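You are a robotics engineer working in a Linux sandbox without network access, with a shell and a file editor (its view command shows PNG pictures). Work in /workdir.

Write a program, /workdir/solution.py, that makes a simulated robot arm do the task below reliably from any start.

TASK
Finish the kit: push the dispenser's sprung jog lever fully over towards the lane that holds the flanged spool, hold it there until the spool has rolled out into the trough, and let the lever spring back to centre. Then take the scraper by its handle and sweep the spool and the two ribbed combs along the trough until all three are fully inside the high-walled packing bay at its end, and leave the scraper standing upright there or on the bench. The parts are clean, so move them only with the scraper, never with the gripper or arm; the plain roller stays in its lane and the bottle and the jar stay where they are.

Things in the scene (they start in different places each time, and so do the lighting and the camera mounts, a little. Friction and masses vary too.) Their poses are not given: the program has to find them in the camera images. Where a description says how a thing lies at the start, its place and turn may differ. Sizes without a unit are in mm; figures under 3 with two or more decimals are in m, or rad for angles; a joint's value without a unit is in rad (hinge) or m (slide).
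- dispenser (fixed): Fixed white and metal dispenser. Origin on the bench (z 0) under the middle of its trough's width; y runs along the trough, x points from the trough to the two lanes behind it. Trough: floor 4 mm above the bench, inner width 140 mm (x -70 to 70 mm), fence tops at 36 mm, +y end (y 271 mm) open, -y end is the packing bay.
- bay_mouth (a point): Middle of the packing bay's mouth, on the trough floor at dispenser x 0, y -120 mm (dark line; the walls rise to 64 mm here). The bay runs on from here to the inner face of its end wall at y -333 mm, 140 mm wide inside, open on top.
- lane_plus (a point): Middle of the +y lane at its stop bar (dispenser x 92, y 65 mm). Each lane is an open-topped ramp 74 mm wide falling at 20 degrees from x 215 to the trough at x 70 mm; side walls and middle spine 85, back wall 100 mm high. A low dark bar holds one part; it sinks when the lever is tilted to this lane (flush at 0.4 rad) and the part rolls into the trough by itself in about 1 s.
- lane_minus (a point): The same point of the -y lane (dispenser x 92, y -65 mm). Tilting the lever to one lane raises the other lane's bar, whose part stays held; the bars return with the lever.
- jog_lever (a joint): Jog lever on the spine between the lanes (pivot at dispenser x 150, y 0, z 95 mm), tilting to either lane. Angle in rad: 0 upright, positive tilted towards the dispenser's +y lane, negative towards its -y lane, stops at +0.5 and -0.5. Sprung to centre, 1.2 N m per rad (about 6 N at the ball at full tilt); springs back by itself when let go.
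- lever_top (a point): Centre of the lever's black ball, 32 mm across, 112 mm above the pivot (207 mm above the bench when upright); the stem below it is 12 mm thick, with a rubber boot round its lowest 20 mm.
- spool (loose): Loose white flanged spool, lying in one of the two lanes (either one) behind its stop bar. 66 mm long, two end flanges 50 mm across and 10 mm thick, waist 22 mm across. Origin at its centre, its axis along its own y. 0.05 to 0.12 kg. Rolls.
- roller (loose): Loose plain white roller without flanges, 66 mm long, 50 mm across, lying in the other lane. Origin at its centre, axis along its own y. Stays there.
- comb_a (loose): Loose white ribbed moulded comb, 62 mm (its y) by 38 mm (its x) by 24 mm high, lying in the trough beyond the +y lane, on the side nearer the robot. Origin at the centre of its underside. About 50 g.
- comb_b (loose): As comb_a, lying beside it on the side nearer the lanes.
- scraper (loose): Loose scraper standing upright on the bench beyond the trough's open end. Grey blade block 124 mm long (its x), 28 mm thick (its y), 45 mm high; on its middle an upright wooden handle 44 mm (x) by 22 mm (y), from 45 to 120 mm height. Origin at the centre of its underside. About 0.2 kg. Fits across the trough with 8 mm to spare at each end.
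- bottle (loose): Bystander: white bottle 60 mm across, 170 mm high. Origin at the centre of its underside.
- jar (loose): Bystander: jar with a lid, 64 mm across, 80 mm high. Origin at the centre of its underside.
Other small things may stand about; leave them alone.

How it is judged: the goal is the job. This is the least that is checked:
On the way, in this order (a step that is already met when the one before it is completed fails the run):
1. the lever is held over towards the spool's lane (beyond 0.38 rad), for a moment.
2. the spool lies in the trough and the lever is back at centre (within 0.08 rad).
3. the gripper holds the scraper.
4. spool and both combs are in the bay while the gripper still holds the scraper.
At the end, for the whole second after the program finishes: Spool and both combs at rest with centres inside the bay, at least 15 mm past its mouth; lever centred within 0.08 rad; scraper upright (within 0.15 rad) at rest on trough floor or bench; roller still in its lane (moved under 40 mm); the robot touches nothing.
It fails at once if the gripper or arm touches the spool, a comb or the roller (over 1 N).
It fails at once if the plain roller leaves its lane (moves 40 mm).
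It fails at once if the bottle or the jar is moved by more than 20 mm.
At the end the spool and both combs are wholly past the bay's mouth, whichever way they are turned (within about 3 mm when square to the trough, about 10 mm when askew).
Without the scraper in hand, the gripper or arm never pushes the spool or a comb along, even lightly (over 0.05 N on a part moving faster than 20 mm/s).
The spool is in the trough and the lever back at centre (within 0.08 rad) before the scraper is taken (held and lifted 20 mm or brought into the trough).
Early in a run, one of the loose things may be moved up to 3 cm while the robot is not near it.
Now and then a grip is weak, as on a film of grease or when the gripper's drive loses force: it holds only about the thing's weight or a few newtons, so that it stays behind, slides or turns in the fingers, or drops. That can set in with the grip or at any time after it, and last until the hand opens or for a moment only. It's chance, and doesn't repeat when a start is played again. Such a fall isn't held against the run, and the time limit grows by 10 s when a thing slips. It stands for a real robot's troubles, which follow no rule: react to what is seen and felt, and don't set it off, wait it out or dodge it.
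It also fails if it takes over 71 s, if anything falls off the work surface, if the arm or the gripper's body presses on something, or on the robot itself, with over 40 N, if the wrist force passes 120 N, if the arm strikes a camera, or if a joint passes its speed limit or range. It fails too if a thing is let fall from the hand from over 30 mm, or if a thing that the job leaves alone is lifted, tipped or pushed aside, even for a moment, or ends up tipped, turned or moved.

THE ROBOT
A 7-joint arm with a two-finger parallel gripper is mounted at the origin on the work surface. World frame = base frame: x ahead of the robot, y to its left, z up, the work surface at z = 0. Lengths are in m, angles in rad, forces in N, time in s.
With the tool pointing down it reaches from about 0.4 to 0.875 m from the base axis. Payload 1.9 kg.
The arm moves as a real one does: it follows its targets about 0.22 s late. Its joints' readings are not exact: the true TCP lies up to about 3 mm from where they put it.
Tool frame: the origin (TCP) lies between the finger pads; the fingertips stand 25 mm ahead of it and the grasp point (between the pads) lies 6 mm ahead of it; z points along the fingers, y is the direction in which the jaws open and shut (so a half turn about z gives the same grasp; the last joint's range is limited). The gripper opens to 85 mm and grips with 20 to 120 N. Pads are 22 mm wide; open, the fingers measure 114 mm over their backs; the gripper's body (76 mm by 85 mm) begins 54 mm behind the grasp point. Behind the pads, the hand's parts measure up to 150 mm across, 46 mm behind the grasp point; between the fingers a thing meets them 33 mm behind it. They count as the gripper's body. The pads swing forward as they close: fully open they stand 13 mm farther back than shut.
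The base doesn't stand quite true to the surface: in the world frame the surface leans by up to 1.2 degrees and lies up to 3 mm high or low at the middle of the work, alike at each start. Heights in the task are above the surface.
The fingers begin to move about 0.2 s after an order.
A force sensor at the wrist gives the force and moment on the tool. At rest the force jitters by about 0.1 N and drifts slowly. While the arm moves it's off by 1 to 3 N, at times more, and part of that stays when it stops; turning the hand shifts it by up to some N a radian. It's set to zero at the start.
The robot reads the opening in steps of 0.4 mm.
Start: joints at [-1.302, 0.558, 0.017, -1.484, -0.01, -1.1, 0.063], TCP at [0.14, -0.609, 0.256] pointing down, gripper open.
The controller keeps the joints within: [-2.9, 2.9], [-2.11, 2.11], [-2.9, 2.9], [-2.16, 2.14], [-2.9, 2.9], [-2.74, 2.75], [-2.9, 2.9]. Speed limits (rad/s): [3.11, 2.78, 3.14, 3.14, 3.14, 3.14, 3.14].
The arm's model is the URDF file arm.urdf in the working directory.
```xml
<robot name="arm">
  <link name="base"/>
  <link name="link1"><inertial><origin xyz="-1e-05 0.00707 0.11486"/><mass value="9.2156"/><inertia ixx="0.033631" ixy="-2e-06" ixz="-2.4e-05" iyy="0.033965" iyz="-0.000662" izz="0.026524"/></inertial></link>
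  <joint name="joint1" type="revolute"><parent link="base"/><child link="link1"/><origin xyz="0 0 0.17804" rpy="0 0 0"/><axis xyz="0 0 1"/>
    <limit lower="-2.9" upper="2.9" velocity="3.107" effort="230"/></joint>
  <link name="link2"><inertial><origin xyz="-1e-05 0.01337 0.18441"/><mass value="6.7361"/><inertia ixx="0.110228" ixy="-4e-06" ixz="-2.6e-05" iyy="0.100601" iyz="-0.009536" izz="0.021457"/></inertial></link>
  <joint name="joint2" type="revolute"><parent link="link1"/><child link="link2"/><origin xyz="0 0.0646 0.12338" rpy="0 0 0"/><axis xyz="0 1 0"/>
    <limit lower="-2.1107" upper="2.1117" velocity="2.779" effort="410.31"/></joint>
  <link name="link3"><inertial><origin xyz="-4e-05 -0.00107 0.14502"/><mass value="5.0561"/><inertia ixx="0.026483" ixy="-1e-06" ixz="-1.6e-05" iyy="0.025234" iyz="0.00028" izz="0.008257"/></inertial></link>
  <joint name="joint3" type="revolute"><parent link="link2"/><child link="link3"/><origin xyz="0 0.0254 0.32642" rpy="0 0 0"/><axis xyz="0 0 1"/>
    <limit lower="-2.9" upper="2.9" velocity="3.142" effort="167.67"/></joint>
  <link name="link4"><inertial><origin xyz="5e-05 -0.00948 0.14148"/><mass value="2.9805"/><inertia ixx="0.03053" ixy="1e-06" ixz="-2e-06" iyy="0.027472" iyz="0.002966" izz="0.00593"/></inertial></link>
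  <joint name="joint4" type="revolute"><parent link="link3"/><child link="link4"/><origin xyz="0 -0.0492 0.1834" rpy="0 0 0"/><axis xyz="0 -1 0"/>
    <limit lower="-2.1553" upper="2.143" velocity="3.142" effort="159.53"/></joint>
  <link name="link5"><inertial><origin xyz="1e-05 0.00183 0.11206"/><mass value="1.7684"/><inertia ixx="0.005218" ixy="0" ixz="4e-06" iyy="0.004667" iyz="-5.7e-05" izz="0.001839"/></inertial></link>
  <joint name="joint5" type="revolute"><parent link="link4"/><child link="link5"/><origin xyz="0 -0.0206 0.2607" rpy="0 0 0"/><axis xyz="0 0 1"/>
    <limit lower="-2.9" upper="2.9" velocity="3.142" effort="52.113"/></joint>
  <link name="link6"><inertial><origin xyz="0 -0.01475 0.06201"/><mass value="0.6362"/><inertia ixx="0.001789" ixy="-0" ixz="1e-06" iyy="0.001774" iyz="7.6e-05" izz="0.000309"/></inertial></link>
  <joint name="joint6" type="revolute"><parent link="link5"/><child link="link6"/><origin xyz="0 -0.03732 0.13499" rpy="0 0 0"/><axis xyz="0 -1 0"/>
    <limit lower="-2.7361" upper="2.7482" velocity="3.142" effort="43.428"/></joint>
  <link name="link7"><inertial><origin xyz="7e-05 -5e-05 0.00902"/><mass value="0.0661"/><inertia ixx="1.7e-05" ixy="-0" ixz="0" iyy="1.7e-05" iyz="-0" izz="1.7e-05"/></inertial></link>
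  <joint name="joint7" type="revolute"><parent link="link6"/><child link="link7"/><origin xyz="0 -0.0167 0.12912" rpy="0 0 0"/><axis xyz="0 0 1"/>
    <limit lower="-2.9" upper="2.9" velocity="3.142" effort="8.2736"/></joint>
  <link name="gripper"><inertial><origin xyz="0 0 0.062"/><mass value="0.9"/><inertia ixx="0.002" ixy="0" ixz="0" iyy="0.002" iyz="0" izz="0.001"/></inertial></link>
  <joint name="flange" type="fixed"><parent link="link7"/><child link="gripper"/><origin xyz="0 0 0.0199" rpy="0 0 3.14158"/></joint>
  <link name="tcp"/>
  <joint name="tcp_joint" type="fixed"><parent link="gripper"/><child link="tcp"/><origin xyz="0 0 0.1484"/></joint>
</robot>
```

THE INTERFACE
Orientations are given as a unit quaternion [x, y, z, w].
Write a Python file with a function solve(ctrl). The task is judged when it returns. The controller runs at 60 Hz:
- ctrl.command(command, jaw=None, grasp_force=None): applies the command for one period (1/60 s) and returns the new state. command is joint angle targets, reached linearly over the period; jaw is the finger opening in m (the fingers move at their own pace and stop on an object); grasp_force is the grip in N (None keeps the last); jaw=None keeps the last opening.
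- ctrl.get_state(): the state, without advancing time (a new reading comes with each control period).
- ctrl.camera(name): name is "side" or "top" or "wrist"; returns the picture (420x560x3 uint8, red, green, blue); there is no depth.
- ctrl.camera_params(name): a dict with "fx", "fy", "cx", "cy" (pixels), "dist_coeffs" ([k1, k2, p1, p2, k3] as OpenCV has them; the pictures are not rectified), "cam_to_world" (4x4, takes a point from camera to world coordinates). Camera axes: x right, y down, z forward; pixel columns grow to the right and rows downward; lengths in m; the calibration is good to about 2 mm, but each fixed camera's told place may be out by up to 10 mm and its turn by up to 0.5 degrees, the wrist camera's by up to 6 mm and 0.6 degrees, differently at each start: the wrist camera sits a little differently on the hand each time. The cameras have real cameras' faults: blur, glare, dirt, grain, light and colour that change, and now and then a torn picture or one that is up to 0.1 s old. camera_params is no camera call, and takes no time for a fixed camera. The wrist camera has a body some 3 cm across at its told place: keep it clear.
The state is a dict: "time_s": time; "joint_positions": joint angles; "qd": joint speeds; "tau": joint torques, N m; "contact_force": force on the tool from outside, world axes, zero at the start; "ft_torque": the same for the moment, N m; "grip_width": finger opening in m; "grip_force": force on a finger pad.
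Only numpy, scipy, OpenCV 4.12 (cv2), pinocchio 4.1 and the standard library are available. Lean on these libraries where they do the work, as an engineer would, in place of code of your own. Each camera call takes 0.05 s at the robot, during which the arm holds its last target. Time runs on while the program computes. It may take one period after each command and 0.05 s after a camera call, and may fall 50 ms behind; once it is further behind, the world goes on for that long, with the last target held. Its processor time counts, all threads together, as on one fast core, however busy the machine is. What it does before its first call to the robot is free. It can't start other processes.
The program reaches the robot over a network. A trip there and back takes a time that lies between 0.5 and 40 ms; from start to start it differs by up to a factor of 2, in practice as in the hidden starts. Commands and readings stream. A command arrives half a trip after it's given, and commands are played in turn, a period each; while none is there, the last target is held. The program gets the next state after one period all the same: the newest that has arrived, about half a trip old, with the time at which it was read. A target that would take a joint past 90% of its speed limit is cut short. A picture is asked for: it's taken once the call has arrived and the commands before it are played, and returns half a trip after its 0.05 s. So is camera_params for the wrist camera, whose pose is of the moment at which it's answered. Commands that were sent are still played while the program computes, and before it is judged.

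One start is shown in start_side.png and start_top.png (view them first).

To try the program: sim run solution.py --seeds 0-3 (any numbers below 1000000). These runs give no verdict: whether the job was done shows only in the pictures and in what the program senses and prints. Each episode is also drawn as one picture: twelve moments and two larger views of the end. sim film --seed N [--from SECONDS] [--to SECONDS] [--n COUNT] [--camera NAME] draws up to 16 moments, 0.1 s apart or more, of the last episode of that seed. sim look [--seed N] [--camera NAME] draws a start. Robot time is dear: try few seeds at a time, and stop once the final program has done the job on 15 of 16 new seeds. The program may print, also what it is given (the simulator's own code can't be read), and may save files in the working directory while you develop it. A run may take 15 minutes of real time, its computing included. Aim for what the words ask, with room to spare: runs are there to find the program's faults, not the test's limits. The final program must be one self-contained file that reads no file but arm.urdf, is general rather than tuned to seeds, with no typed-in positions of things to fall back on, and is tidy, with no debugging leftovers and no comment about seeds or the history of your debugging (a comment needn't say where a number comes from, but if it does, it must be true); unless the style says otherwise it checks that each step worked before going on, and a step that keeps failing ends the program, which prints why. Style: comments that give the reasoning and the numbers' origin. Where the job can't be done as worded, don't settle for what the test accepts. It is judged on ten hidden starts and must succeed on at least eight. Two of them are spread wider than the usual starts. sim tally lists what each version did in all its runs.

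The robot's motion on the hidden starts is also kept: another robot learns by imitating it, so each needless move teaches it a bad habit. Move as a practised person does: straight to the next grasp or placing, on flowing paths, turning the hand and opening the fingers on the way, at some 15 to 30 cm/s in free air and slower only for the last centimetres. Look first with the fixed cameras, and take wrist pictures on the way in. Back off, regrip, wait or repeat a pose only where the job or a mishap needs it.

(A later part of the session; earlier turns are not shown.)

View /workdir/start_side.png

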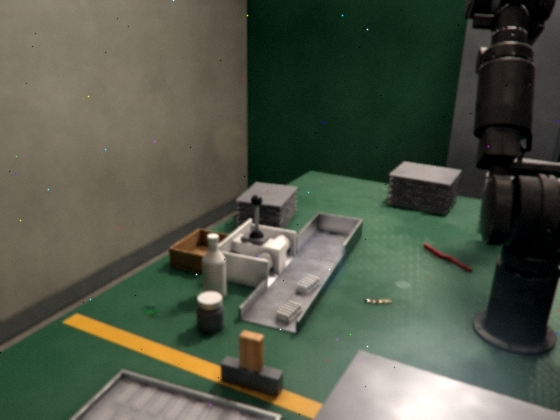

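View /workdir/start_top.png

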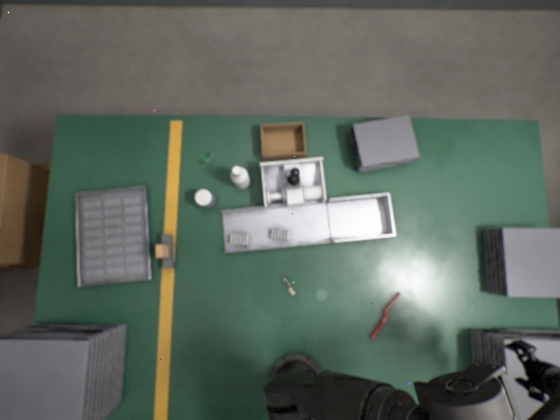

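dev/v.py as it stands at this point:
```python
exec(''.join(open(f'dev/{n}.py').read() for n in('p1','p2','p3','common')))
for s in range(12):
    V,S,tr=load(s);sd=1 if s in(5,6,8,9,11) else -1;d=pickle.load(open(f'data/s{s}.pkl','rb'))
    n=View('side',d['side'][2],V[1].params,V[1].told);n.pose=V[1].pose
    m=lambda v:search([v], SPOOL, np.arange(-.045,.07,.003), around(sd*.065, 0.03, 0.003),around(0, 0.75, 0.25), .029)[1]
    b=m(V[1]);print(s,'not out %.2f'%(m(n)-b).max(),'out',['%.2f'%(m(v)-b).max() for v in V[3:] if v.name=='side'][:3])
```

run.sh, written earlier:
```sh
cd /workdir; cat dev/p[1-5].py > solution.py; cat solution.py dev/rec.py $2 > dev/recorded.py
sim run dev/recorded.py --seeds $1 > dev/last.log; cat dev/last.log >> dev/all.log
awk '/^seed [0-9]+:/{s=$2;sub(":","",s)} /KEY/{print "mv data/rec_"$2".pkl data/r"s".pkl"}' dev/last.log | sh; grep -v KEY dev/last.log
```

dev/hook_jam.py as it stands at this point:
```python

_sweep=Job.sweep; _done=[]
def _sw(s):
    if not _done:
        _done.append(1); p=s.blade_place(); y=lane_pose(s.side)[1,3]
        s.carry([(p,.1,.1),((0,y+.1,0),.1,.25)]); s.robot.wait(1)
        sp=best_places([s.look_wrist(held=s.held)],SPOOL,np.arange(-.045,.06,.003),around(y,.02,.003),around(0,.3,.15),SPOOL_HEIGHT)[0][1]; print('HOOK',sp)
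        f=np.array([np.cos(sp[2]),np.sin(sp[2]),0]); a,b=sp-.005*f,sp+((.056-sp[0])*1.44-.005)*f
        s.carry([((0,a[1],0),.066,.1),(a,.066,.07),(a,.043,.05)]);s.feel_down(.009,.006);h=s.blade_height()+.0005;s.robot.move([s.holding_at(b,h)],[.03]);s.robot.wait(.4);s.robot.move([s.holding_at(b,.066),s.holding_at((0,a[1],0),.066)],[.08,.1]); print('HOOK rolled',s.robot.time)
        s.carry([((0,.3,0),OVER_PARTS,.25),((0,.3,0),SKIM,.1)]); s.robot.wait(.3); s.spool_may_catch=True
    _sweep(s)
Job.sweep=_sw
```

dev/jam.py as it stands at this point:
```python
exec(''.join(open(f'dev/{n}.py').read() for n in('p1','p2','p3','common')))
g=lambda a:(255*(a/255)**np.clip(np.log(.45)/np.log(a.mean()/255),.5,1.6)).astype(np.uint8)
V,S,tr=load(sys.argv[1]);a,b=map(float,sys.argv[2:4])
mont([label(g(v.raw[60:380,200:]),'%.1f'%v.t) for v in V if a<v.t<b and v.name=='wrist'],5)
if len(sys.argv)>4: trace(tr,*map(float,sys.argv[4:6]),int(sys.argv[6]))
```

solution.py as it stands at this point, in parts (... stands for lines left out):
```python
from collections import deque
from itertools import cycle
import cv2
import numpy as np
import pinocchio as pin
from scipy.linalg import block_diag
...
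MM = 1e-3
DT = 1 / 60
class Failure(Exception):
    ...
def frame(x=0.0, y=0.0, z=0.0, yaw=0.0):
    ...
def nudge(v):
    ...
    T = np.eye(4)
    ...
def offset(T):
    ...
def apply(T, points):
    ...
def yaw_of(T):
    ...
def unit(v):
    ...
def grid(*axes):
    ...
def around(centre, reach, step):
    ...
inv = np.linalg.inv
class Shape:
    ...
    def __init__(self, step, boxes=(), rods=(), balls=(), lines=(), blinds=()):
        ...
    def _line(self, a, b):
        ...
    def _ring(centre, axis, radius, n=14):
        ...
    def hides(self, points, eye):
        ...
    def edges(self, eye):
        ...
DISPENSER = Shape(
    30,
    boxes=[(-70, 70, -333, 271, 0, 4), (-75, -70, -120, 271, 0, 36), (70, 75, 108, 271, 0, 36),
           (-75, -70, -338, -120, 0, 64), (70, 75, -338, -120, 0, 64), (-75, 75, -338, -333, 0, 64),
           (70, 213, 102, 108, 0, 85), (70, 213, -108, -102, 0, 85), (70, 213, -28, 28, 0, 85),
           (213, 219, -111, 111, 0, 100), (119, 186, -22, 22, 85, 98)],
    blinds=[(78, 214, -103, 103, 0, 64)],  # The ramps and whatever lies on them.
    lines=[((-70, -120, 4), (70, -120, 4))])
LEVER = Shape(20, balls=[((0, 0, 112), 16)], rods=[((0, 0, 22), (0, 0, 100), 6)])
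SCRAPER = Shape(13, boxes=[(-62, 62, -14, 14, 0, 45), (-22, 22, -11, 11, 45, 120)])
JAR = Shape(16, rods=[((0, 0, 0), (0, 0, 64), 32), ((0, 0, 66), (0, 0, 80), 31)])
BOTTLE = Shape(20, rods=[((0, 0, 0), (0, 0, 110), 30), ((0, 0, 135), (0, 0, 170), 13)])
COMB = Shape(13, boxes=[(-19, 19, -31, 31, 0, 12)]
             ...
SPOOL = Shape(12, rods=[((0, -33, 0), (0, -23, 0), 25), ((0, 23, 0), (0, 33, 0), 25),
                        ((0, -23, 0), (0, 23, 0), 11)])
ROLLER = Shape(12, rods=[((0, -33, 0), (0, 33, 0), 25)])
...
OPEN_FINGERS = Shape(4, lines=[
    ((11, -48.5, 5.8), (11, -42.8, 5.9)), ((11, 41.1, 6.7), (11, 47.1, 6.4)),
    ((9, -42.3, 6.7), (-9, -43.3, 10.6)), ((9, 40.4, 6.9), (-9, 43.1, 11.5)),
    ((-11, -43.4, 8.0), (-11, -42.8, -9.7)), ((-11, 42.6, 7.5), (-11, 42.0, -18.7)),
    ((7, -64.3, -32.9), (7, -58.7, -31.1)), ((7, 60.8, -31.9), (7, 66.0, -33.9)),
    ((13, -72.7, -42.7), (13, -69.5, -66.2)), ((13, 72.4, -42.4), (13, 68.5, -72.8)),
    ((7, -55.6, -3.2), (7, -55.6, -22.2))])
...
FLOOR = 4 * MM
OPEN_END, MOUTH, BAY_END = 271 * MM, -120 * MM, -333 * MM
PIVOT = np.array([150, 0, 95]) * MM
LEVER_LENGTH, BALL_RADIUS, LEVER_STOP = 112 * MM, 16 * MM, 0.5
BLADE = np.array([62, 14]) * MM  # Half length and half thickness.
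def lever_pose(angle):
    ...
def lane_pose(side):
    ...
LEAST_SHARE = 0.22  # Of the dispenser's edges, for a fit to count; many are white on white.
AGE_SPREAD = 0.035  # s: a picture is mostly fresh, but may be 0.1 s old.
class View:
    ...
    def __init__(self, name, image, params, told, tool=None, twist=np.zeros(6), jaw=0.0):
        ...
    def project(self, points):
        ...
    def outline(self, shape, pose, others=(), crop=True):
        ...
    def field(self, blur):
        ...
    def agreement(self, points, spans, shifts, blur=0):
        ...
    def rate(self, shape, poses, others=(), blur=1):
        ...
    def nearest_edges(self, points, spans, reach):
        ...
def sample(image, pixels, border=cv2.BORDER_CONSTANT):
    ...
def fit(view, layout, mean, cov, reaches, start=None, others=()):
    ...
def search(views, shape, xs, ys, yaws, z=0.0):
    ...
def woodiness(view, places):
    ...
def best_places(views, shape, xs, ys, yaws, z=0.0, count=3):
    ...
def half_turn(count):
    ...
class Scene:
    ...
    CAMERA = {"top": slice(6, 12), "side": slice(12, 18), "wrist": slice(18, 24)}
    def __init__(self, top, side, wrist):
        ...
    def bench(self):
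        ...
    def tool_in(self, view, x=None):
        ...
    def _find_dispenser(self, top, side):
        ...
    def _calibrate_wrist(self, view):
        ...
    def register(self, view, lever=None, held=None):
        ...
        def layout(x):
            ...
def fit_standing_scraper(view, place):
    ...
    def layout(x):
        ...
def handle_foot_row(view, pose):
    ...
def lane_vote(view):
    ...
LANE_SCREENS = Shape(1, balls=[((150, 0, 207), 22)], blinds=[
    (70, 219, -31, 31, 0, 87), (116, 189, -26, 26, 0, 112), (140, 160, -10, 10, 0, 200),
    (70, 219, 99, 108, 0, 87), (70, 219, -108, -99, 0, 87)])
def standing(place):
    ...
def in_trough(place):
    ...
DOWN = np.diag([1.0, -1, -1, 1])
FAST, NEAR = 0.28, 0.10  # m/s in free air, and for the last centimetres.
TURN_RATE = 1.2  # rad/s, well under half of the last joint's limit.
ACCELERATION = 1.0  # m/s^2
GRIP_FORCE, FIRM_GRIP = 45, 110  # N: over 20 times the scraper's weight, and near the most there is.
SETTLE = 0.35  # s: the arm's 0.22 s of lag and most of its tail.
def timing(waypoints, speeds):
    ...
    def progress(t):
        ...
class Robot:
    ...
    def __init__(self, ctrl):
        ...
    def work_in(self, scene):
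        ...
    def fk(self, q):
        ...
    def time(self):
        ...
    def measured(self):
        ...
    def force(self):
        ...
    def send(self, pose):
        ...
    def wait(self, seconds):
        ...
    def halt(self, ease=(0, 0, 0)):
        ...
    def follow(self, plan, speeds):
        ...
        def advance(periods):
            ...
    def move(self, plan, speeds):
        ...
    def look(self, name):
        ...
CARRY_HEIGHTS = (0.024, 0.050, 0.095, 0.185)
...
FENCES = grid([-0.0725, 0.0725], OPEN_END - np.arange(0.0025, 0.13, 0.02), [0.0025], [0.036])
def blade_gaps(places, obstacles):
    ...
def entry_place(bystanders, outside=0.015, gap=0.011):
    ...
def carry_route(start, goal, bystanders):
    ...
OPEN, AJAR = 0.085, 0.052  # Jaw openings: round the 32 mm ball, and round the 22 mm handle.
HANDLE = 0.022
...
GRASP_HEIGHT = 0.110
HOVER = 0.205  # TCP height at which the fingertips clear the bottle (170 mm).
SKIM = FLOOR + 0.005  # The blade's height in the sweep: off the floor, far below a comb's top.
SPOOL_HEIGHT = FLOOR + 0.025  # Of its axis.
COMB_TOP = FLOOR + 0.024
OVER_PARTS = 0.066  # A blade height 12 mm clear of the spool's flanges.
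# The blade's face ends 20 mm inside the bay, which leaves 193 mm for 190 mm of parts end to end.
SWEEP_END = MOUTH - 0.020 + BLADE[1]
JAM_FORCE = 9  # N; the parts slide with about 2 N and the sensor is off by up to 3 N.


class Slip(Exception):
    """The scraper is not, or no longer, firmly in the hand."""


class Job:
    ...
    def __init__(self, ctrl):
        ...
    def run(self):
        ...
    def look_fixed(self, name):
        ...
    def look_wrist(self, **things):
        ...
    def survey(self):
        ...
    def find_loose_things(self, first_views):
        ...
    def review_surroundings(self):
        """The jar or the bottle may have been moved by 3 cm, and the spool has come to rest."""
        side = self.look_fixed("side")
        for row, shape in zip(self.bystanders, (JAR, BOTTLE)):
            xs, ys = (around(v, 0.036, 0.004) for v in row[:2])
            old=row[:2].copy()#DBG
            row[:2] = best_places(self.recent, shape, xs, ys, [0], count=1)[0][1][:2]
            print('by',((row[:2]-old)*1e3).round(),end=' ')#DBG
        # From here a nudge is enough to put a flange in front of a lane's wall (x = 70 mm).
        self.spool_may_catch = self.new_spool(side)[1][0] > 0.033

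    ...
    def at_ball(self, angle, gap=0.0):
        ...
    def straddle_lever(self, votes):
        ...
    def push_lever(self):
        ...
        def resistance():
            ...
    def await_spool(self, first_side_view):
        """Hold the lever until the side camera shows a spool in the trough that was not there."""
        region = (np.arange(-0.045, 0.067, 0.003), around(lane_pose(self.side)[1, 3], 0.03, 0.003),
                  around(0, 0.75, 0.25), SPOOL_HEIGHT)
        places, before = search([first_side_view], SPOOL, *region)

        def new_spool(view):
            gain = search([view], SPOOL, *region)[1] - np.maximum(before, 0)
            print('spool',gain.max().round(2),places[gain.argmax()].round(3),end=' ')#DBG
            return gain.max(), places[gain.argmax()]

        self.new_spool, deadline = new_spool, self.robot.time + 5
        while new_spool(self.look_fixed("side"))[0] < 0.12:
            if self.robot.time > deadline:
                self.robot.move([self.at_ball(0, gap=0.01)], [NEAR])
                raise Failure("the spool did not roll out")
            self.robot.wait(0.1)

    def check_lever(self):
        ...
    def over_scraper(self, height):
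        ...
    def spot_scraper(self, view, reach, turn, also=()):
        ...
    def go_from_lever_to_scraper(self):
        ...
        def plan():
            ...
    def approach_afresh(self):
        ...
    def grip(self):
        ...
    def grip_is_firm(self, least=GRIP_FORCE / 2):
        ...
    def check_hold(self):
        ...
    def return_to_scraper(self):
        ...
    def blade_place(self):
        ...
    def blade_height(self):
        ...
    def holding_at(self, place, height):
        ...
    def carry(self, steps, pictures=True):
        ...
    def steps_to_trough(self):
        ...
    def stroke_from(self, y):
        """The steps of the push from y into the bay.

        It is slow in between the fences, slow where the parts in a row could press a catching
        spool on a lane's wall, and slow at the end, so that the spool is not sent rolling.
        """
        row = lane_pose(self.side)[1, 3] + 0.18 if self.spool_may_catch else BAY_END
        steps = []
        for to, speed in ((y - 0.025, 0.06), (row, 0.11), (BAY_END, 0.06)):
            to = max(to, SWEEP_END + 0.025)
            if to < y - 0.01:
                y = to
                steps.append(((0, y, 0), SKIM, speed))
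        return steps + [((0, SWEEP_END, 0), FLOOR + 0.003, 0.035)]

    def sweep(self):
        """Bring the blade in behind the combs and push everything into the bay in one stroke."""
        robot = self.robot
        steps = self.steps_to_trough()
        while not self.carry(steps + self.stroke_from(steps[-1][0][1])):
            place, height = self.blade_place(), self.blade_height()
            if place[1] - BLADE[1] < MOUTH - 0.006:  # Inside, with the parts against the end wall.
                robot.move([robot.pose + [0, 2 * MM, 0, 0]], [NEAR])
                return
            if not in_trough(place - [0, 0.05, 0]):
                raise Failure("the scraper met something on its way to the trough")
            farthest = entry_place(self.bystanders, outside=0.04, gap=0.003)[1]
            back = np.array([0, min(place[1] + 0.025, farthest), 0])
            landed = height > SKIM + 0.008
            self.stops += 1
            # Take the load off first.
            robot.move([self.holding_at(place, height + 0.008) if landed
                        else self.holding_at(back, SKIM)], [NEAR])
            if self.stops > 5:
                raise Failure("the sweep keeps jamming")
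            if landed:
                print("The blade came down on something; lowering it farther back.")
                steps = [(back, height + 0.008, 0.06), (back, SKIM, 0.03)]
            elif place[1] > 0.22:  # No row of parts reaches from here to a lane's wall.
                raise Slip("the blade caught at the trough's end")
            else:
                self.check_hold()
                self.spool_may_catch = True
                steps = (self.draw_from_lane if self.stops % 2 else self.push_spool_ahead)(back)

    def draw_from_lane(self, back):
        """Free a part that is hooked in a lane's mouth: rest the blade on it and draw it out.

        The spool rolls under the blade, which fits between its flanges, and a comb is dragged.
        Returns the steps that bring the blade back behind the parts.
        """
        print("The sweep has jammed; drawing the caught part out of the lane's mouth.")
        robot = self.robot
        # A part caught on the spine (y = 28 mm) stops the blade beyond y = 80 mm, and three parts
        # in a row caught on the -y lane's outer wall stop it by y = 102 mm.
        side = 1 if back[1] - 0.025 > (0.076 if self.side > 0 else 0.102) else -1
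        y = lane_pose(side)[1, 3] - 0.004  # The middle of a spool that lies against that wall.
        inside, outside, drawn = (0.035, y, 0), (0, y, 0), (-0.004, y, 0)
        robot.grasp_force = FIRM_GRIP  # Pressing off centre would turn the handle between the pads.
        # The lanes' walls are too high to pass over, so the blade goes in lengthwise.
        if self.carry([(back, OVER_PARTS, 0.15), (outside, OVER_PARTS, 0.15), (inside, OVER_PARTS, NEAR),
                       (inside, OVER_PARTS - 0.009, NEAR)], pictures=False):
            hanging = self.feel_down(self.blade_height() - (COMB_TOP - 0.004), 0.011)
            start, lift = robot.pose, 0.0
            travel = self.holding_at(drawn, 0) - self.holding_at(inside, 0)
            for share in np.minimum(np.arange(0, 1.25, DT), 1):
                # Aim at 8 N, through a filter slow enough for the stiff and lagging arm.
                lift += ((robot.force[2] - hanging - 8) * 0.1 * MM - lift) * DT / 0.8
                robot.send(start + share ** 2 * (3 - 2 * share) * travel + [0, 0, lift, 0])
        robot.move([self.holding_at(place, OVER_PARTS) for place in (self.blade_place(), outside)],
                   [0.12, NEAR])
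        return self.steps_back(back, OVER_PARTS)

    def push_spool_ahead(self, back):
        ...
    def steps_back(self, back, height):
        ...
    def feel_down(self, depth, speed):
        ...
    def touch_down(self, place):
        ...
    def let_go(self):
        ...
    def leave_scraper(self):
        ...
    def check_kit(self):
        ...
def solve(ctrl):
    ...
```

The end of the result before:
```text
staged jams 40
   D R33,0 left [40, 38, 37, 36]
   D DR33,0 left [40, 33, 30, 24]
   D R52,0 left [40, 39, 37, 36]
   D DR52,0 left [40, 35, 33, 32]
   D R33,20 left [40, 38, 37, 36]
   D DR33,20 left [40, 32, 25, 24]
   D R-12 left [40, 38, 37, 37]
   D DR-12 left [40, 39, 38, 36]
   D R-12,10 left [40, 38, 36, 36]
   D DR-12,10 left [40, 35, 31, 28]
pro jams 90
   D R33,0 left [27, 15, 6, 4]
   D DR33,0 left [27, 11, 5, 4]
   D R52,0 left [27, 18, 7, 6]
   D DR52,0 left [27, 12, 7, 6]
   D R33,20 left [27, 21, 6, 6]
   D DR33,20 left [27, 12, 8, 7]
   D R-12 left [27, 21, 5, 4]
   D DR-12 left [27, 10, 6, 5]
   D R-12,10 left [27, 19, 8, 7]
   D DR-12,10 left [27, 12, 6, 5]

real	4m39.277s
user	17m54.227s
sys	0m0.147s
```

```bash
cd /workdir; python - <<'E'
exec(open('dev/ed.py').read())
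sub('p5','''        # From here a nudge is enough to put a flange in front of a lane's wall (x = 70 mm).
        self.spool_may_catch = self.new_spool(side)[1][0] > 0.033
''','''        # It rebounds from the fence. If it stops beyond x = 35 mm, a flange is, or a nudge puts it,
        # in front of its lane's wall (x = 70 mm).
        gain, spool = self.new_spool(side)
        self.spool_may_catch = gain > 0.25 and spool[0] > 0.035
''','[0] < 0.12:','[0] < 0.18:',
'''        row = lane_pose(self.side)[1, 3] + 0.18 if self.spool_may_catch else BAY_END
''','''        wary = self.spool_may_catch or self.stops
        row = lane_pose(self.side)[1, 3] + 0.18 if wary else BAY_END
''','''        steps = self.steps_to_trough()
        while not self.carry(steps + self.stroke_from(steps[-1][0][1])):
            place, height''','''        steps = self.steps_to_trough()
        while True:
            y = steps[-1][0][1]
            if not (self.spool_may_catch and self.side < 0):
                if self.carry(steps + self.stroke_from(y)):
                    return
            # Combs that come alongside a caught spool wedge it fast, so it is freed first, while
            # even two combs in a row (124 mm) are still short of it.
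            elif self.carry(steps + [((0, min(y, to), 0), SKIM, speed)
                                     for to, speed in ((OPEN_END, 0.06), (0.115, 0.11))]):
                print("The spool has stopped in its lane's mouth.")
                steps = self.draw_from_lane((0, 0.125, 0), self.side, backwards=0)
                self.spool_may_catch = False
                continue
            place, height''','''                self.spool_may_catch = True
                steps = (self.draw_from_lane if self.stops % 2 else self.push_spool_ahead)(back)
''','''                steps = self.clear_jam(back)
''','''    def draw_from_lane(self, back):
''','''    def clear_jam(self, back):
        """Loosen jammed parts; returns the steps that bring the blade back behind them."""
        print("The sweep has jammed.")
        if self.stops == 3:
            return self.push_spool_ahead(back)
        # A part caught on the spine (y = 28 mm) stops the blade beyond y = 80 mm, and three parts
        # in a row caught on the -y lane's outer wall stop it by y = 102 mm.
        side = 1 if back[1] - BACK_OFF > (0.076 if self.side > 0 else 0.102) else -1
        return self.draw_from_lane(back, side, backwards=0.018)

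    def draw_from_lane(self, back, side, backwards):
''','''        Returns the steps that bring the blade back behind the parts.
        """
        print("The sweep has jammed; drawing the caught part out of the lane's mouth.")
        robot = self.robot
        # A part caught on the spine (y = 28 mm) stops the blade beyond y = 80 mm, and three parts
        # in a row caught on the -y lane's outer wall stop it by y = 102 mm.
        side = 1 if back[1] - 0.025 > (0.076 if self.side > 0 else 0.102) else -1
''','''        Drawing it backwards as well takes it off the part that had pressed it into the lane.
        """
        robot = self.robot
''','inside, outside, drawn = (0.035, y, 0), (0, y, 0), (-0.004, y, 0)','inside, outside = (0.045, y, 0), (0, y, 0)',
'''            start, lift = robot.pose, 0.0
            travel = self.holding_at(drawn, 0) - self.holding_at(inside, 0)
            for share in np.minimum(np.arange(0, 1.25, DT), 1):
                # Aim at 8 N, through a filter slow enough for the stiff and lagging arm.
                lift += ((robot.force[2] - hanging - 8) * 0.1 * MM - lift) * DT / 0.8
                robot.send(start + share ** 2 * (3 - 2 * share) * travel + [0, 0, lift, 0])
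        robot.move([self.holding_at(place, OVER_PARTS) for place in (self.blade_place(), outside)],
                   [0.12, NEAR])
''','''            height, lift = self.blade_height(), 0.0
            places = (0.003, y, 0), (-0.004, y + backwards, 0)
            for _ in robot.follow(lambda: [self.holding_at(p, height + lift) for p in places], [0.04] * 2):
                # Aim at 8 N, through a filter slow enough for the stiff and lagging arm.
                lift += ((robot.force[2] - hanging - 8) * 0.1 * MM - lift) * DT / 0.7
            robot.wait(SETTLE / 2)  # Stop the spool before letting it go.
            outside = places[1]
        robot.move([self.holding_at(outside, OVER_PARTS)], [NEAR])
''','min(place[1] + 0.025, farthest)','min(place[1] + BACK_OFF, farthest)','JAM_FORCE = 9 ','BACK_OFF = 0.03  # From a jam: room for the parts to be drawn back.\nJAM_FORCE = 9 ')
sub('hook_jam','s.spool_may_catch=True','s.spool_may_catch=s.new_spool(s.look_fixed("side"))[1][0]>.035')
E
sh dev/run.sh 10 dev/hook_jam.py; python dev/jam.py 10 26 70 30 35 8
```

View /workdir/pics/a.png

```text
seed 10: ran (27.77 s, 1.23 s of it while the program computed)
  peaks (forces smoothed over 0.04 s; joint_speed as a share of its limit): {'wrist_N': 20.39, 'joint_speed': 0.44}
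  printed:
    votes [-0.64 -0.65 -0.26 -0.79 -0.92]
    lever -1.5 10.0 5.5667
    loose [(0.77, [74.0, 478.0, -1571.0]), (0.64, [190.0, 352.0, 0.0]), (0.63, [144.0, 486.0, 0.0])]
    spool 0.73 [ 0.024 -0.074  0.   ] centre 0.0 0.32
    spot 0.99 0.52 [ 1.  3. 18.] spot 0.99 0.57 [  2.   4. -15.] by [-3. -9.] by [ 3. -1.] spool 0.64 [-0.024 -0.08   0.   ] 
    held -0.2 [  -3.2    0.  -111. ] 214.0 214.3 10.4667
    0 0 0 -7 -8 Taking the scraper again: it has moved in the fingers.
    down [0.0007 0.3001 0.0115] [ 3.3 -1.3 12.8] 16.9333
    spot 1.03 0.65 [ 4. -1. 20.] by [ 2. 19.] by [ 1. -1.] spool 0.62 [-0.024 -0.08   0.   ] 
    held 0.1 [  -0.9    0.  -110.4] 211.0 211.3 18.3167
    0 0 0 -1 -1 -1 -1 -1 down [ 0.0005 -0.1261  0.0035] [-0.3  0.8 -1.9] 24.1417
    spot 0.81 0.7 [ 2.  1. -7.] still -26 -232 0.65 still -26 -232 0.65 left 0.15 left 0.23 Done: the spool and both combs are in the bay.
    end at 26.5
seed 10 drawn, picture: /workdir/pics/film_39_10.png
1 run
```

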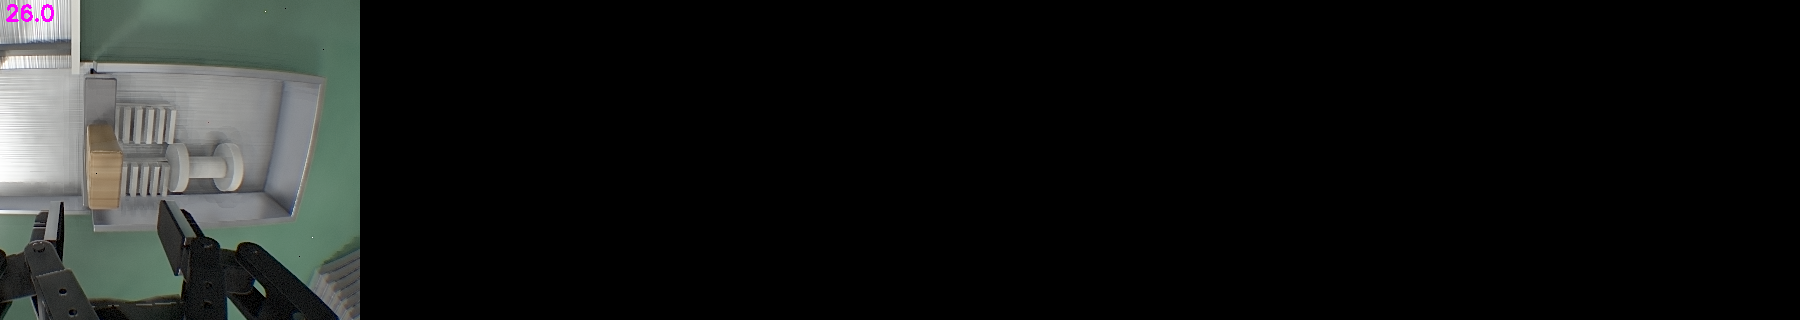

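```bash
cd /workdir; cat > dev/v.py <<'E'
exec(''.join(open(f'dev/{n}.py').read() for n in('p1','p2','p3','common')))
V,S,tr=load(10);trace(tr,12,13.1,3);t=[]
for v in [v for v in V if 5.5<v.t<10.4 and v.pose is not None]:
    if v.name=='wrist': v.screens=[(v.hand,S.tool_in(v))]
    r=best_places([v],JAR,around(.144,.036,.004),around(.486,.036,.004),[0],count=1)[0];print(v.name,v.t,r[0],r[1]*1e3)
    im=v.raw.copy();draw(im,v,[(JAR,v.pose@frame(.141,.477))],1);t.append(im)
mont(t,4,'b')
E
python dev/v.py; sh dev/run.sh 10 dev/hook_jam.py; python dev/jam.py 10 24 70 30 35 8
```

View /workdir/pics/a.png

View /workdir/pics/b.png

```text
12.02 [   59.2   373.5   211.  -1181.6] [   71.    435.5   214.1 -1373.6] [ 0.9 -0.  -2.4] 21.8 19.5 [ 1. -0. -0.]
12.07 [   57.2   361.2   211.  -1138.6] [   69.4   423.9   214.6 -1334.2] [ 0.1  1.2 -3.1] 21.8 19.4 [ 2. -0. -0.]
12.12 [   55.1   348.8   211.  -1095.5] [   67.8   412.    215.  -1293.5] [ 0.2  1.3 -2.2] 21.8 19.4 [ 1. -1. -1.]
12.17 [   51.7   328.3   211.  -1023.8] [   66.    399.9   215.3 -1252. ] [ 1.  -0.1 -1.6] 21.8 19.4 [-1. -1.  0.]
12.29 [  48.3  307.7  211.  -952. ] [   61.2   368.3   215.5 -1142.6] [ 0.5 -1.8 -1.5] 21.8 19.2 [-4. -1. -0.]
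12.34 [  46.3  295.4  211.  -909. ] [   59.2   356.4   215.8 -1105.3] [ 0.3 -1.8 -2.1] 21.8 18.2 [-5.  4. -0.]
12.39 [  44.2  283.1  211.  -865.9] [   57.6   345.4   215.9 -1064.7] [ 0.4  0.6 -1.7] 21.8 16.1 [ 1. -1.  2.]
12.44 [  42.2  270.7  211.  -822.9] [   55.8   333.8   215.8 -1022.7] [-0.7  0.1 -0.6] 21.1 50.8 [-2.  3. -0.]
12.49 [  40.2  258.4  211.  -779.8] [  53.9  321.6  215.6 -980.3] [-1.3 -0.4 -1.9] 21.1 50.8 [ 2.  0. -1.]
12.54 [  38.1  246.1  211.  -736.8] [  51.9  309.3  215.5 -937.7] [-1.1 -1.5 -2.3] 21.1 50.8 [ 1. -1. -0.]
12.59 [  36.1  233.7  211.  -693.7] [  50.   296.9  215.5 -895. ] [-1.4 -0.7 -2.2] 21.1 50.8 [ 0. -1. -1.]
12.64 [  34.   221.4  211.  -650.7] [  48.2  284.5  215.5 -852.1] [-0.3  0.1 -2.2] 21.1 50.8 [ 1. -1.  1.]
12.69 [  32.   209.1  211.  -607.6] [  46.3  272.   215.5 -809.2] [ 1.2 -0.8 -3.5] 21.1 50.8 [-0.  0.  1.]
12.74 [  30.   196.7  211.  -564.6] [  44.4  259.6  215.5 -766.2] [ 0.6 -0.1 -2.3] 21.1 50.8 [ 0. -1.  1.]
12.79 [  26.6  176.2  211.  -492.8] [  42.4  247.2  215.5 -723.2] [ 1.   0.5 -1.5] 21.1 50.8 [-1.  2.  0.]
13.00 [  27.6  173.   212.5 -477.6] [  34.5  195.8  215.5 -549.2] [ 1.9  0.4 -1.7] 21.1 50.8 [-5. -0.  0.]
13.05 [  35.   199.5  215.5 -561.8] [  33.   185.6  215.5 -516.6] [ 0.2 -0.2 -2.3] 21.1 50.8 [-11.   0.   0.]
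top 5.65 0.908114082217651 [143. 494.   0.]
side 5.725 0.44981577232184833 [142. 476.   0.]
side 6.0167 0.48775220085290777 [142. 476.   0.]
wrist 7.2417 0.03386531215405329 [171. 483.   0.]
wrist 9.0 0.7547892663173407 [143. 493.   0.]
wrist 9.3333 0.5117204699783943 [143. 498.   0.]
side 10.2167 0.44100695939855405 [144. 481.   0.]
seed 10: ran (47.63 s, 1.25 s of it while the program computed)
  peaks (forces smoothed over 0.04 s; joint_speed as a share of its limit): {'wrist_N': 39.42, 'joint_speed': 0.44}
  printed:
    votes [-0.64 -0.56 -0.27 -0.83 -0.94]
    lever -1.6 11.1 5.65
    loose [(0.76, [74.0, 478.0, -1571.0]), (0.64, [190.0, 352.0, 0.0]), (0.63, [144.0, 486.0, 0.0])]
    spool 0.79 [ 0.03  -0.071  0.   ] centre -0.02 0.31
    spot 0.98 0.53 [ 2.  4. 19.] spot 1.04 0.58 [ -1.   6. -24.] by [ -3. -11.] by [4. 0.] spool 0.65 [ 0.024 -0.074  0.   ] 
    held -0.2 [  -0.2    0.  -111. ] 209.0 209.8 10.6167
    0 -1 -1 0 -1 HOOK [ 0.02325 -0.06425  0.     ]
    -1 -1 -1 down [ 0.0189 -0.0643  0.0413] [0.4 1.  9.5] 17.55
    HOOK rolled 20.7833
    -1 -1 -1 -1 spool 0.69 [ 0.042 -0.074  0.   ] -1 JAM 24.3583 [-1.9 11.9  3.4] [-0.     0.283  0.005]
    Taking the scraper again: the blade caught at the trough's end.
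    down [0.0005 0.3114 0.0035] [-3.1 -0.6 14.5] 25.5917
    spot 0.97 0.64 [ 3. 15. 28.] by [3. 8.] by [-1. -3.] spool 0.67 [ 0.042 -0.074  0.   ] 
    held -1.1 [  -1.1   -1.  -110.8] 211.0 211.3 26.9667
    route [0.001 0.311 0.033] 0.024 [[0.0, 0.3, 0.0]]
    0 0 0 0 The spool has stopped in its lane's mouth.
    down [ 0.0453 -0.0692  0.0392] [-0.4  1.2 13.7] 34.2083
    0 0 0 0 0 0 0 0 0 down [ 0.0005 -0.1262  0.0035] [-0.6  0.3 -1.1] 44.1
    spot 0.82 0.67 [  1.   1. -17.] still 17 -233 0.53 still 17 -233 0.49 left 0.16 left 0.2 Done: the spool and both combs are in the bay.
    end at 46.3
seed 10 drawn, picture: /workdir/pics/film_40_10.png
1 run
30.01 [  1.1 120.  142.6   0. ] [  1.2 117.5 120.8  -2.1] [-0.1 -0.4 -1.9] 20.7 106.9 [ -1. -13.   0.]
30.14 [  1.1 122.9 161.8   0. ] [ -4.2 117.9 128.2  -3. ] [-0.  -0.1 -3.1] 20.7 106.9 [-3. 11.  1.]
30.27 [  1.1 117.7 174.2   0. ] [ -2.8 119.7 146.1 -11.3] [ 1.1 -0.2 -2.9] 20.7 106.9 [ 7. -3. -0.]
30.41 [  1.1 100.7 176.8   0. ] [ -1.1 119.6 163.3  -6.6] [ 0.3 -0.6 -2.7] 20.7 106.9 [-0. -1.  0.]
30.54 [  1.1  80.7 176.8  -0. ] [  0.4 113.2 172.8   0.9] [ 0.5  1.2 -2.3] 20.7 106.9 [ 8. -3.  1.]
30.68 [  1.1  60.7 176.8  -0. ] [  0.5  95.4 175.4  -0.4] [ 1.   1.1 -2.7] 20.7 106.9 [ 2. -2. -1.]
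30.81 [  1.1  40.7 176.8   0. ] [  0.2  73.8 177.   -5.9] [ 0.4 -0.5 -1.1] 20.7 106.9 [-3. -0.  1.]
30.94 [  1.1  20.7 176.8   0. ] [  0.2  53.7 178.3  -7.1] [-0.3 -0.  -2.4] 20.7 106.9 [0. 0. 1.]
31.07 [  1.1   0.7 176.8   0. ] [  0.4  33.9 179.7  -7. ] [ 0.   0.  -2.7] 20.7 106.9 [-0. -0.  0.]
31.21 [  1.1 -19.3 176.8   0. ] [  0.3  13.9 179.8  -7.1] [ 0.5  0.6 -3.1] 20.7 106.9 [ 1. -0. -0.]
31.34 [  1.1 -39.3 176.8   0. ] [  0.1  -6.  179.7  -7.2] [ 0.5  0.1 -1.5] 20.7 106.9 [-1. -0.  0.]
31.48 [  1.6 -58.5 176.8   0. ] [ -0.  -26.  179.8  -7.1] [ 0.3  0.  -1.5] 20.7 106.9 [-0. -1. -2.]
31.61 [  8.8 -67.6 176.8   0. ] [  0.  -45.7 179.8  -7.5] [-0.1 -1.5 -2.2] 20.7 106.9 [-1.  2.  1.]
31.74 [ 21.9 -68.  176.8   0. ] [  3.6 -60.5 179.2  -6.7] [ 0.2 -0.2 -2. ] 20.7 106.9 [-6.  4.  1.]
31.88 [ 35.2 -68.  176.8  -0. ] [ 13.  -66.2 177.8  -4. ] [-0.1 -0.2 -1.9] 20.7 106.9 [-3.  2.  0.]
32.01 [ 45.4 -68.  175.   -0. ] [ 24.7 -69.  177.   -1.7] [ 0.4 -0.3 -1.8] 20.7 106.9 [ 0. -0.  1.]
32.14 [ 46.1 -68.  168.6  -0. ] [ 36.4 -70.7 176.1  -3.9] [-0.4 -0.6 -1.5] 20.7 106.9 [-2. -5. -0.]
32.27 [ 46.1 -68.  167.7  -0. ] [ 42.4 -69.3 172.1  -1.8] [ 0.3 -0.6 -2.4] 20.7 106.9 [-1. -4.  0.]
32.41 [ 46.1 -68.  166.6  -0. ] [ 43.3 -68.  168.8  -0.5] [-0.5 -0.4 -2.3] 20.7 106.9 [ 0. -1.  0.]
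32.54 [ 46.1 -68.  165.1  -0. ] [ 45.  -68.  167.9   0. ] [-0.2 -0.2 -1.9] 20.7 106.9 [ 2. -2.  1.]
32.67 [ 46.1 -68.  163.7  -0. ] [ 46.1 -68.1 166.8   0.2] [-0.3 -0.2 -1.8] 20.7 106.9 [-0. -2. -1.]
32.81 [ 46.1 -68.  162.2  -0. ] [ 46.9 -68.3 165.5   0.2] [-0.2 -0.2 -1.9] 20.7 106.9 [-0. -0. -0.]
32.94 [ 46.1 -68.  160.7  -0. ] [ 47.6 -68.5 164.3   0.2] [ 0.2 -0.4 -1.6] 20.7 106.9 [-0.  0.  0.]
33.08 [ 46.1 -68.  159.3  -0. ] [ 48.3 -68.7 163.1   0.2] [-0.2 -0.3 -2. ] 20.7 106.9 [-0. -0.  1.]
33.21 [ 46.1 -68.  157.8  -0. ] [ 49.  -68.9 162.    0.2] [-0.5 -0.5 -1.9] 20.7 106.9 [-0. -1. -0.]
33.34 [ 46.1 -68.  156.3  -0. ] [ 48.  -68.7 160.    0.2] [-0.3  0.3 -1.9] 20.7 106.9 [ 0.  0. -1.]
33.48 [ 46.1 -68.  154.9  -0. ] [ 46.9 -68.3 157.9   0.2] [-0.  -0.2 -1.8] 20.7 106.9 [ 0. -1.  1.]
33.61 [ 46.1 -68.  153.4  -0. ] [ 46.5 -68.2 156.2   0.2] [ 0.1 -0.3 -1.9] 20.7 106.9 [ 1. -1.  1.]
33.74 [ 46.1 -68.  151.9  -0. ] [ 46.3 -68.2 154.7   0.2] [ 0.1 -0.2 -1.8] 20.7 106.9 [-1. -1.  2.]
33.88 [ 46.1 -68.  150.5  -0. ] [ 46.2 -68.2 153.1   0.1] [ 0.3 -0.6 -2. ] 20.7 106.9 [-1.  1.  3.]
34.01 [ 46.1 -68.  149.   -0. ] [ 46.1 -68.2 151.6   0.1] [ 0.1 -0.4 -1.7] 20.7 106.9 [-1.  1.  0.]
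34.14 [ 46.1 -68.  147.5  -0. ] [ 46.1 -68.2 150.2   0.1] [ 0.  -0.4 -0.4] 20.7 107.0 [6. 2. 1.]
34.27 [ 45.7 -68.2 150.1   0.1] [ 46.7 -68.3 149.9   0.3] [-0.1  1.8 20.5] 20.7 110.0 [67. 11. -1.]
34.41 [ 41.1 -68.2 150.1   0.1] [ 46.7 -68.3 149.9   0.4] [ 0.1  1.6 20.8] 20.7 110.0 [64. 12.  0.]
34.54 [ 35.8 -68.1 150.2   0.1] [ 46.  -68.1 149.7   0.4] [ 0.6  0.5 36.9] 20.7 112.8 [20.  9.  1.]
34.67 [ 30.5 -68.1 150.4   0.1] [ 43.2 -67.5 149.8   2. ] [ 0.9 -4.8 36.9] 20.7 112.0 [-171.   -4.    2.]
34.81 [ 25.1 -68.1 150.7   0.1] [ 38.7 -66.2 149.8   4.7] [ 1.  -7.5 33. ] 20.7 111.7 [-194.  -10.    2.]
34.94 [ 19.8 -68.1 151.    0.1] [ 33.4 -65.7 149.9   5.6] [ 0.4 -6.8 31.2] 20.7 111.6 [-183.  -15.    2.]
```

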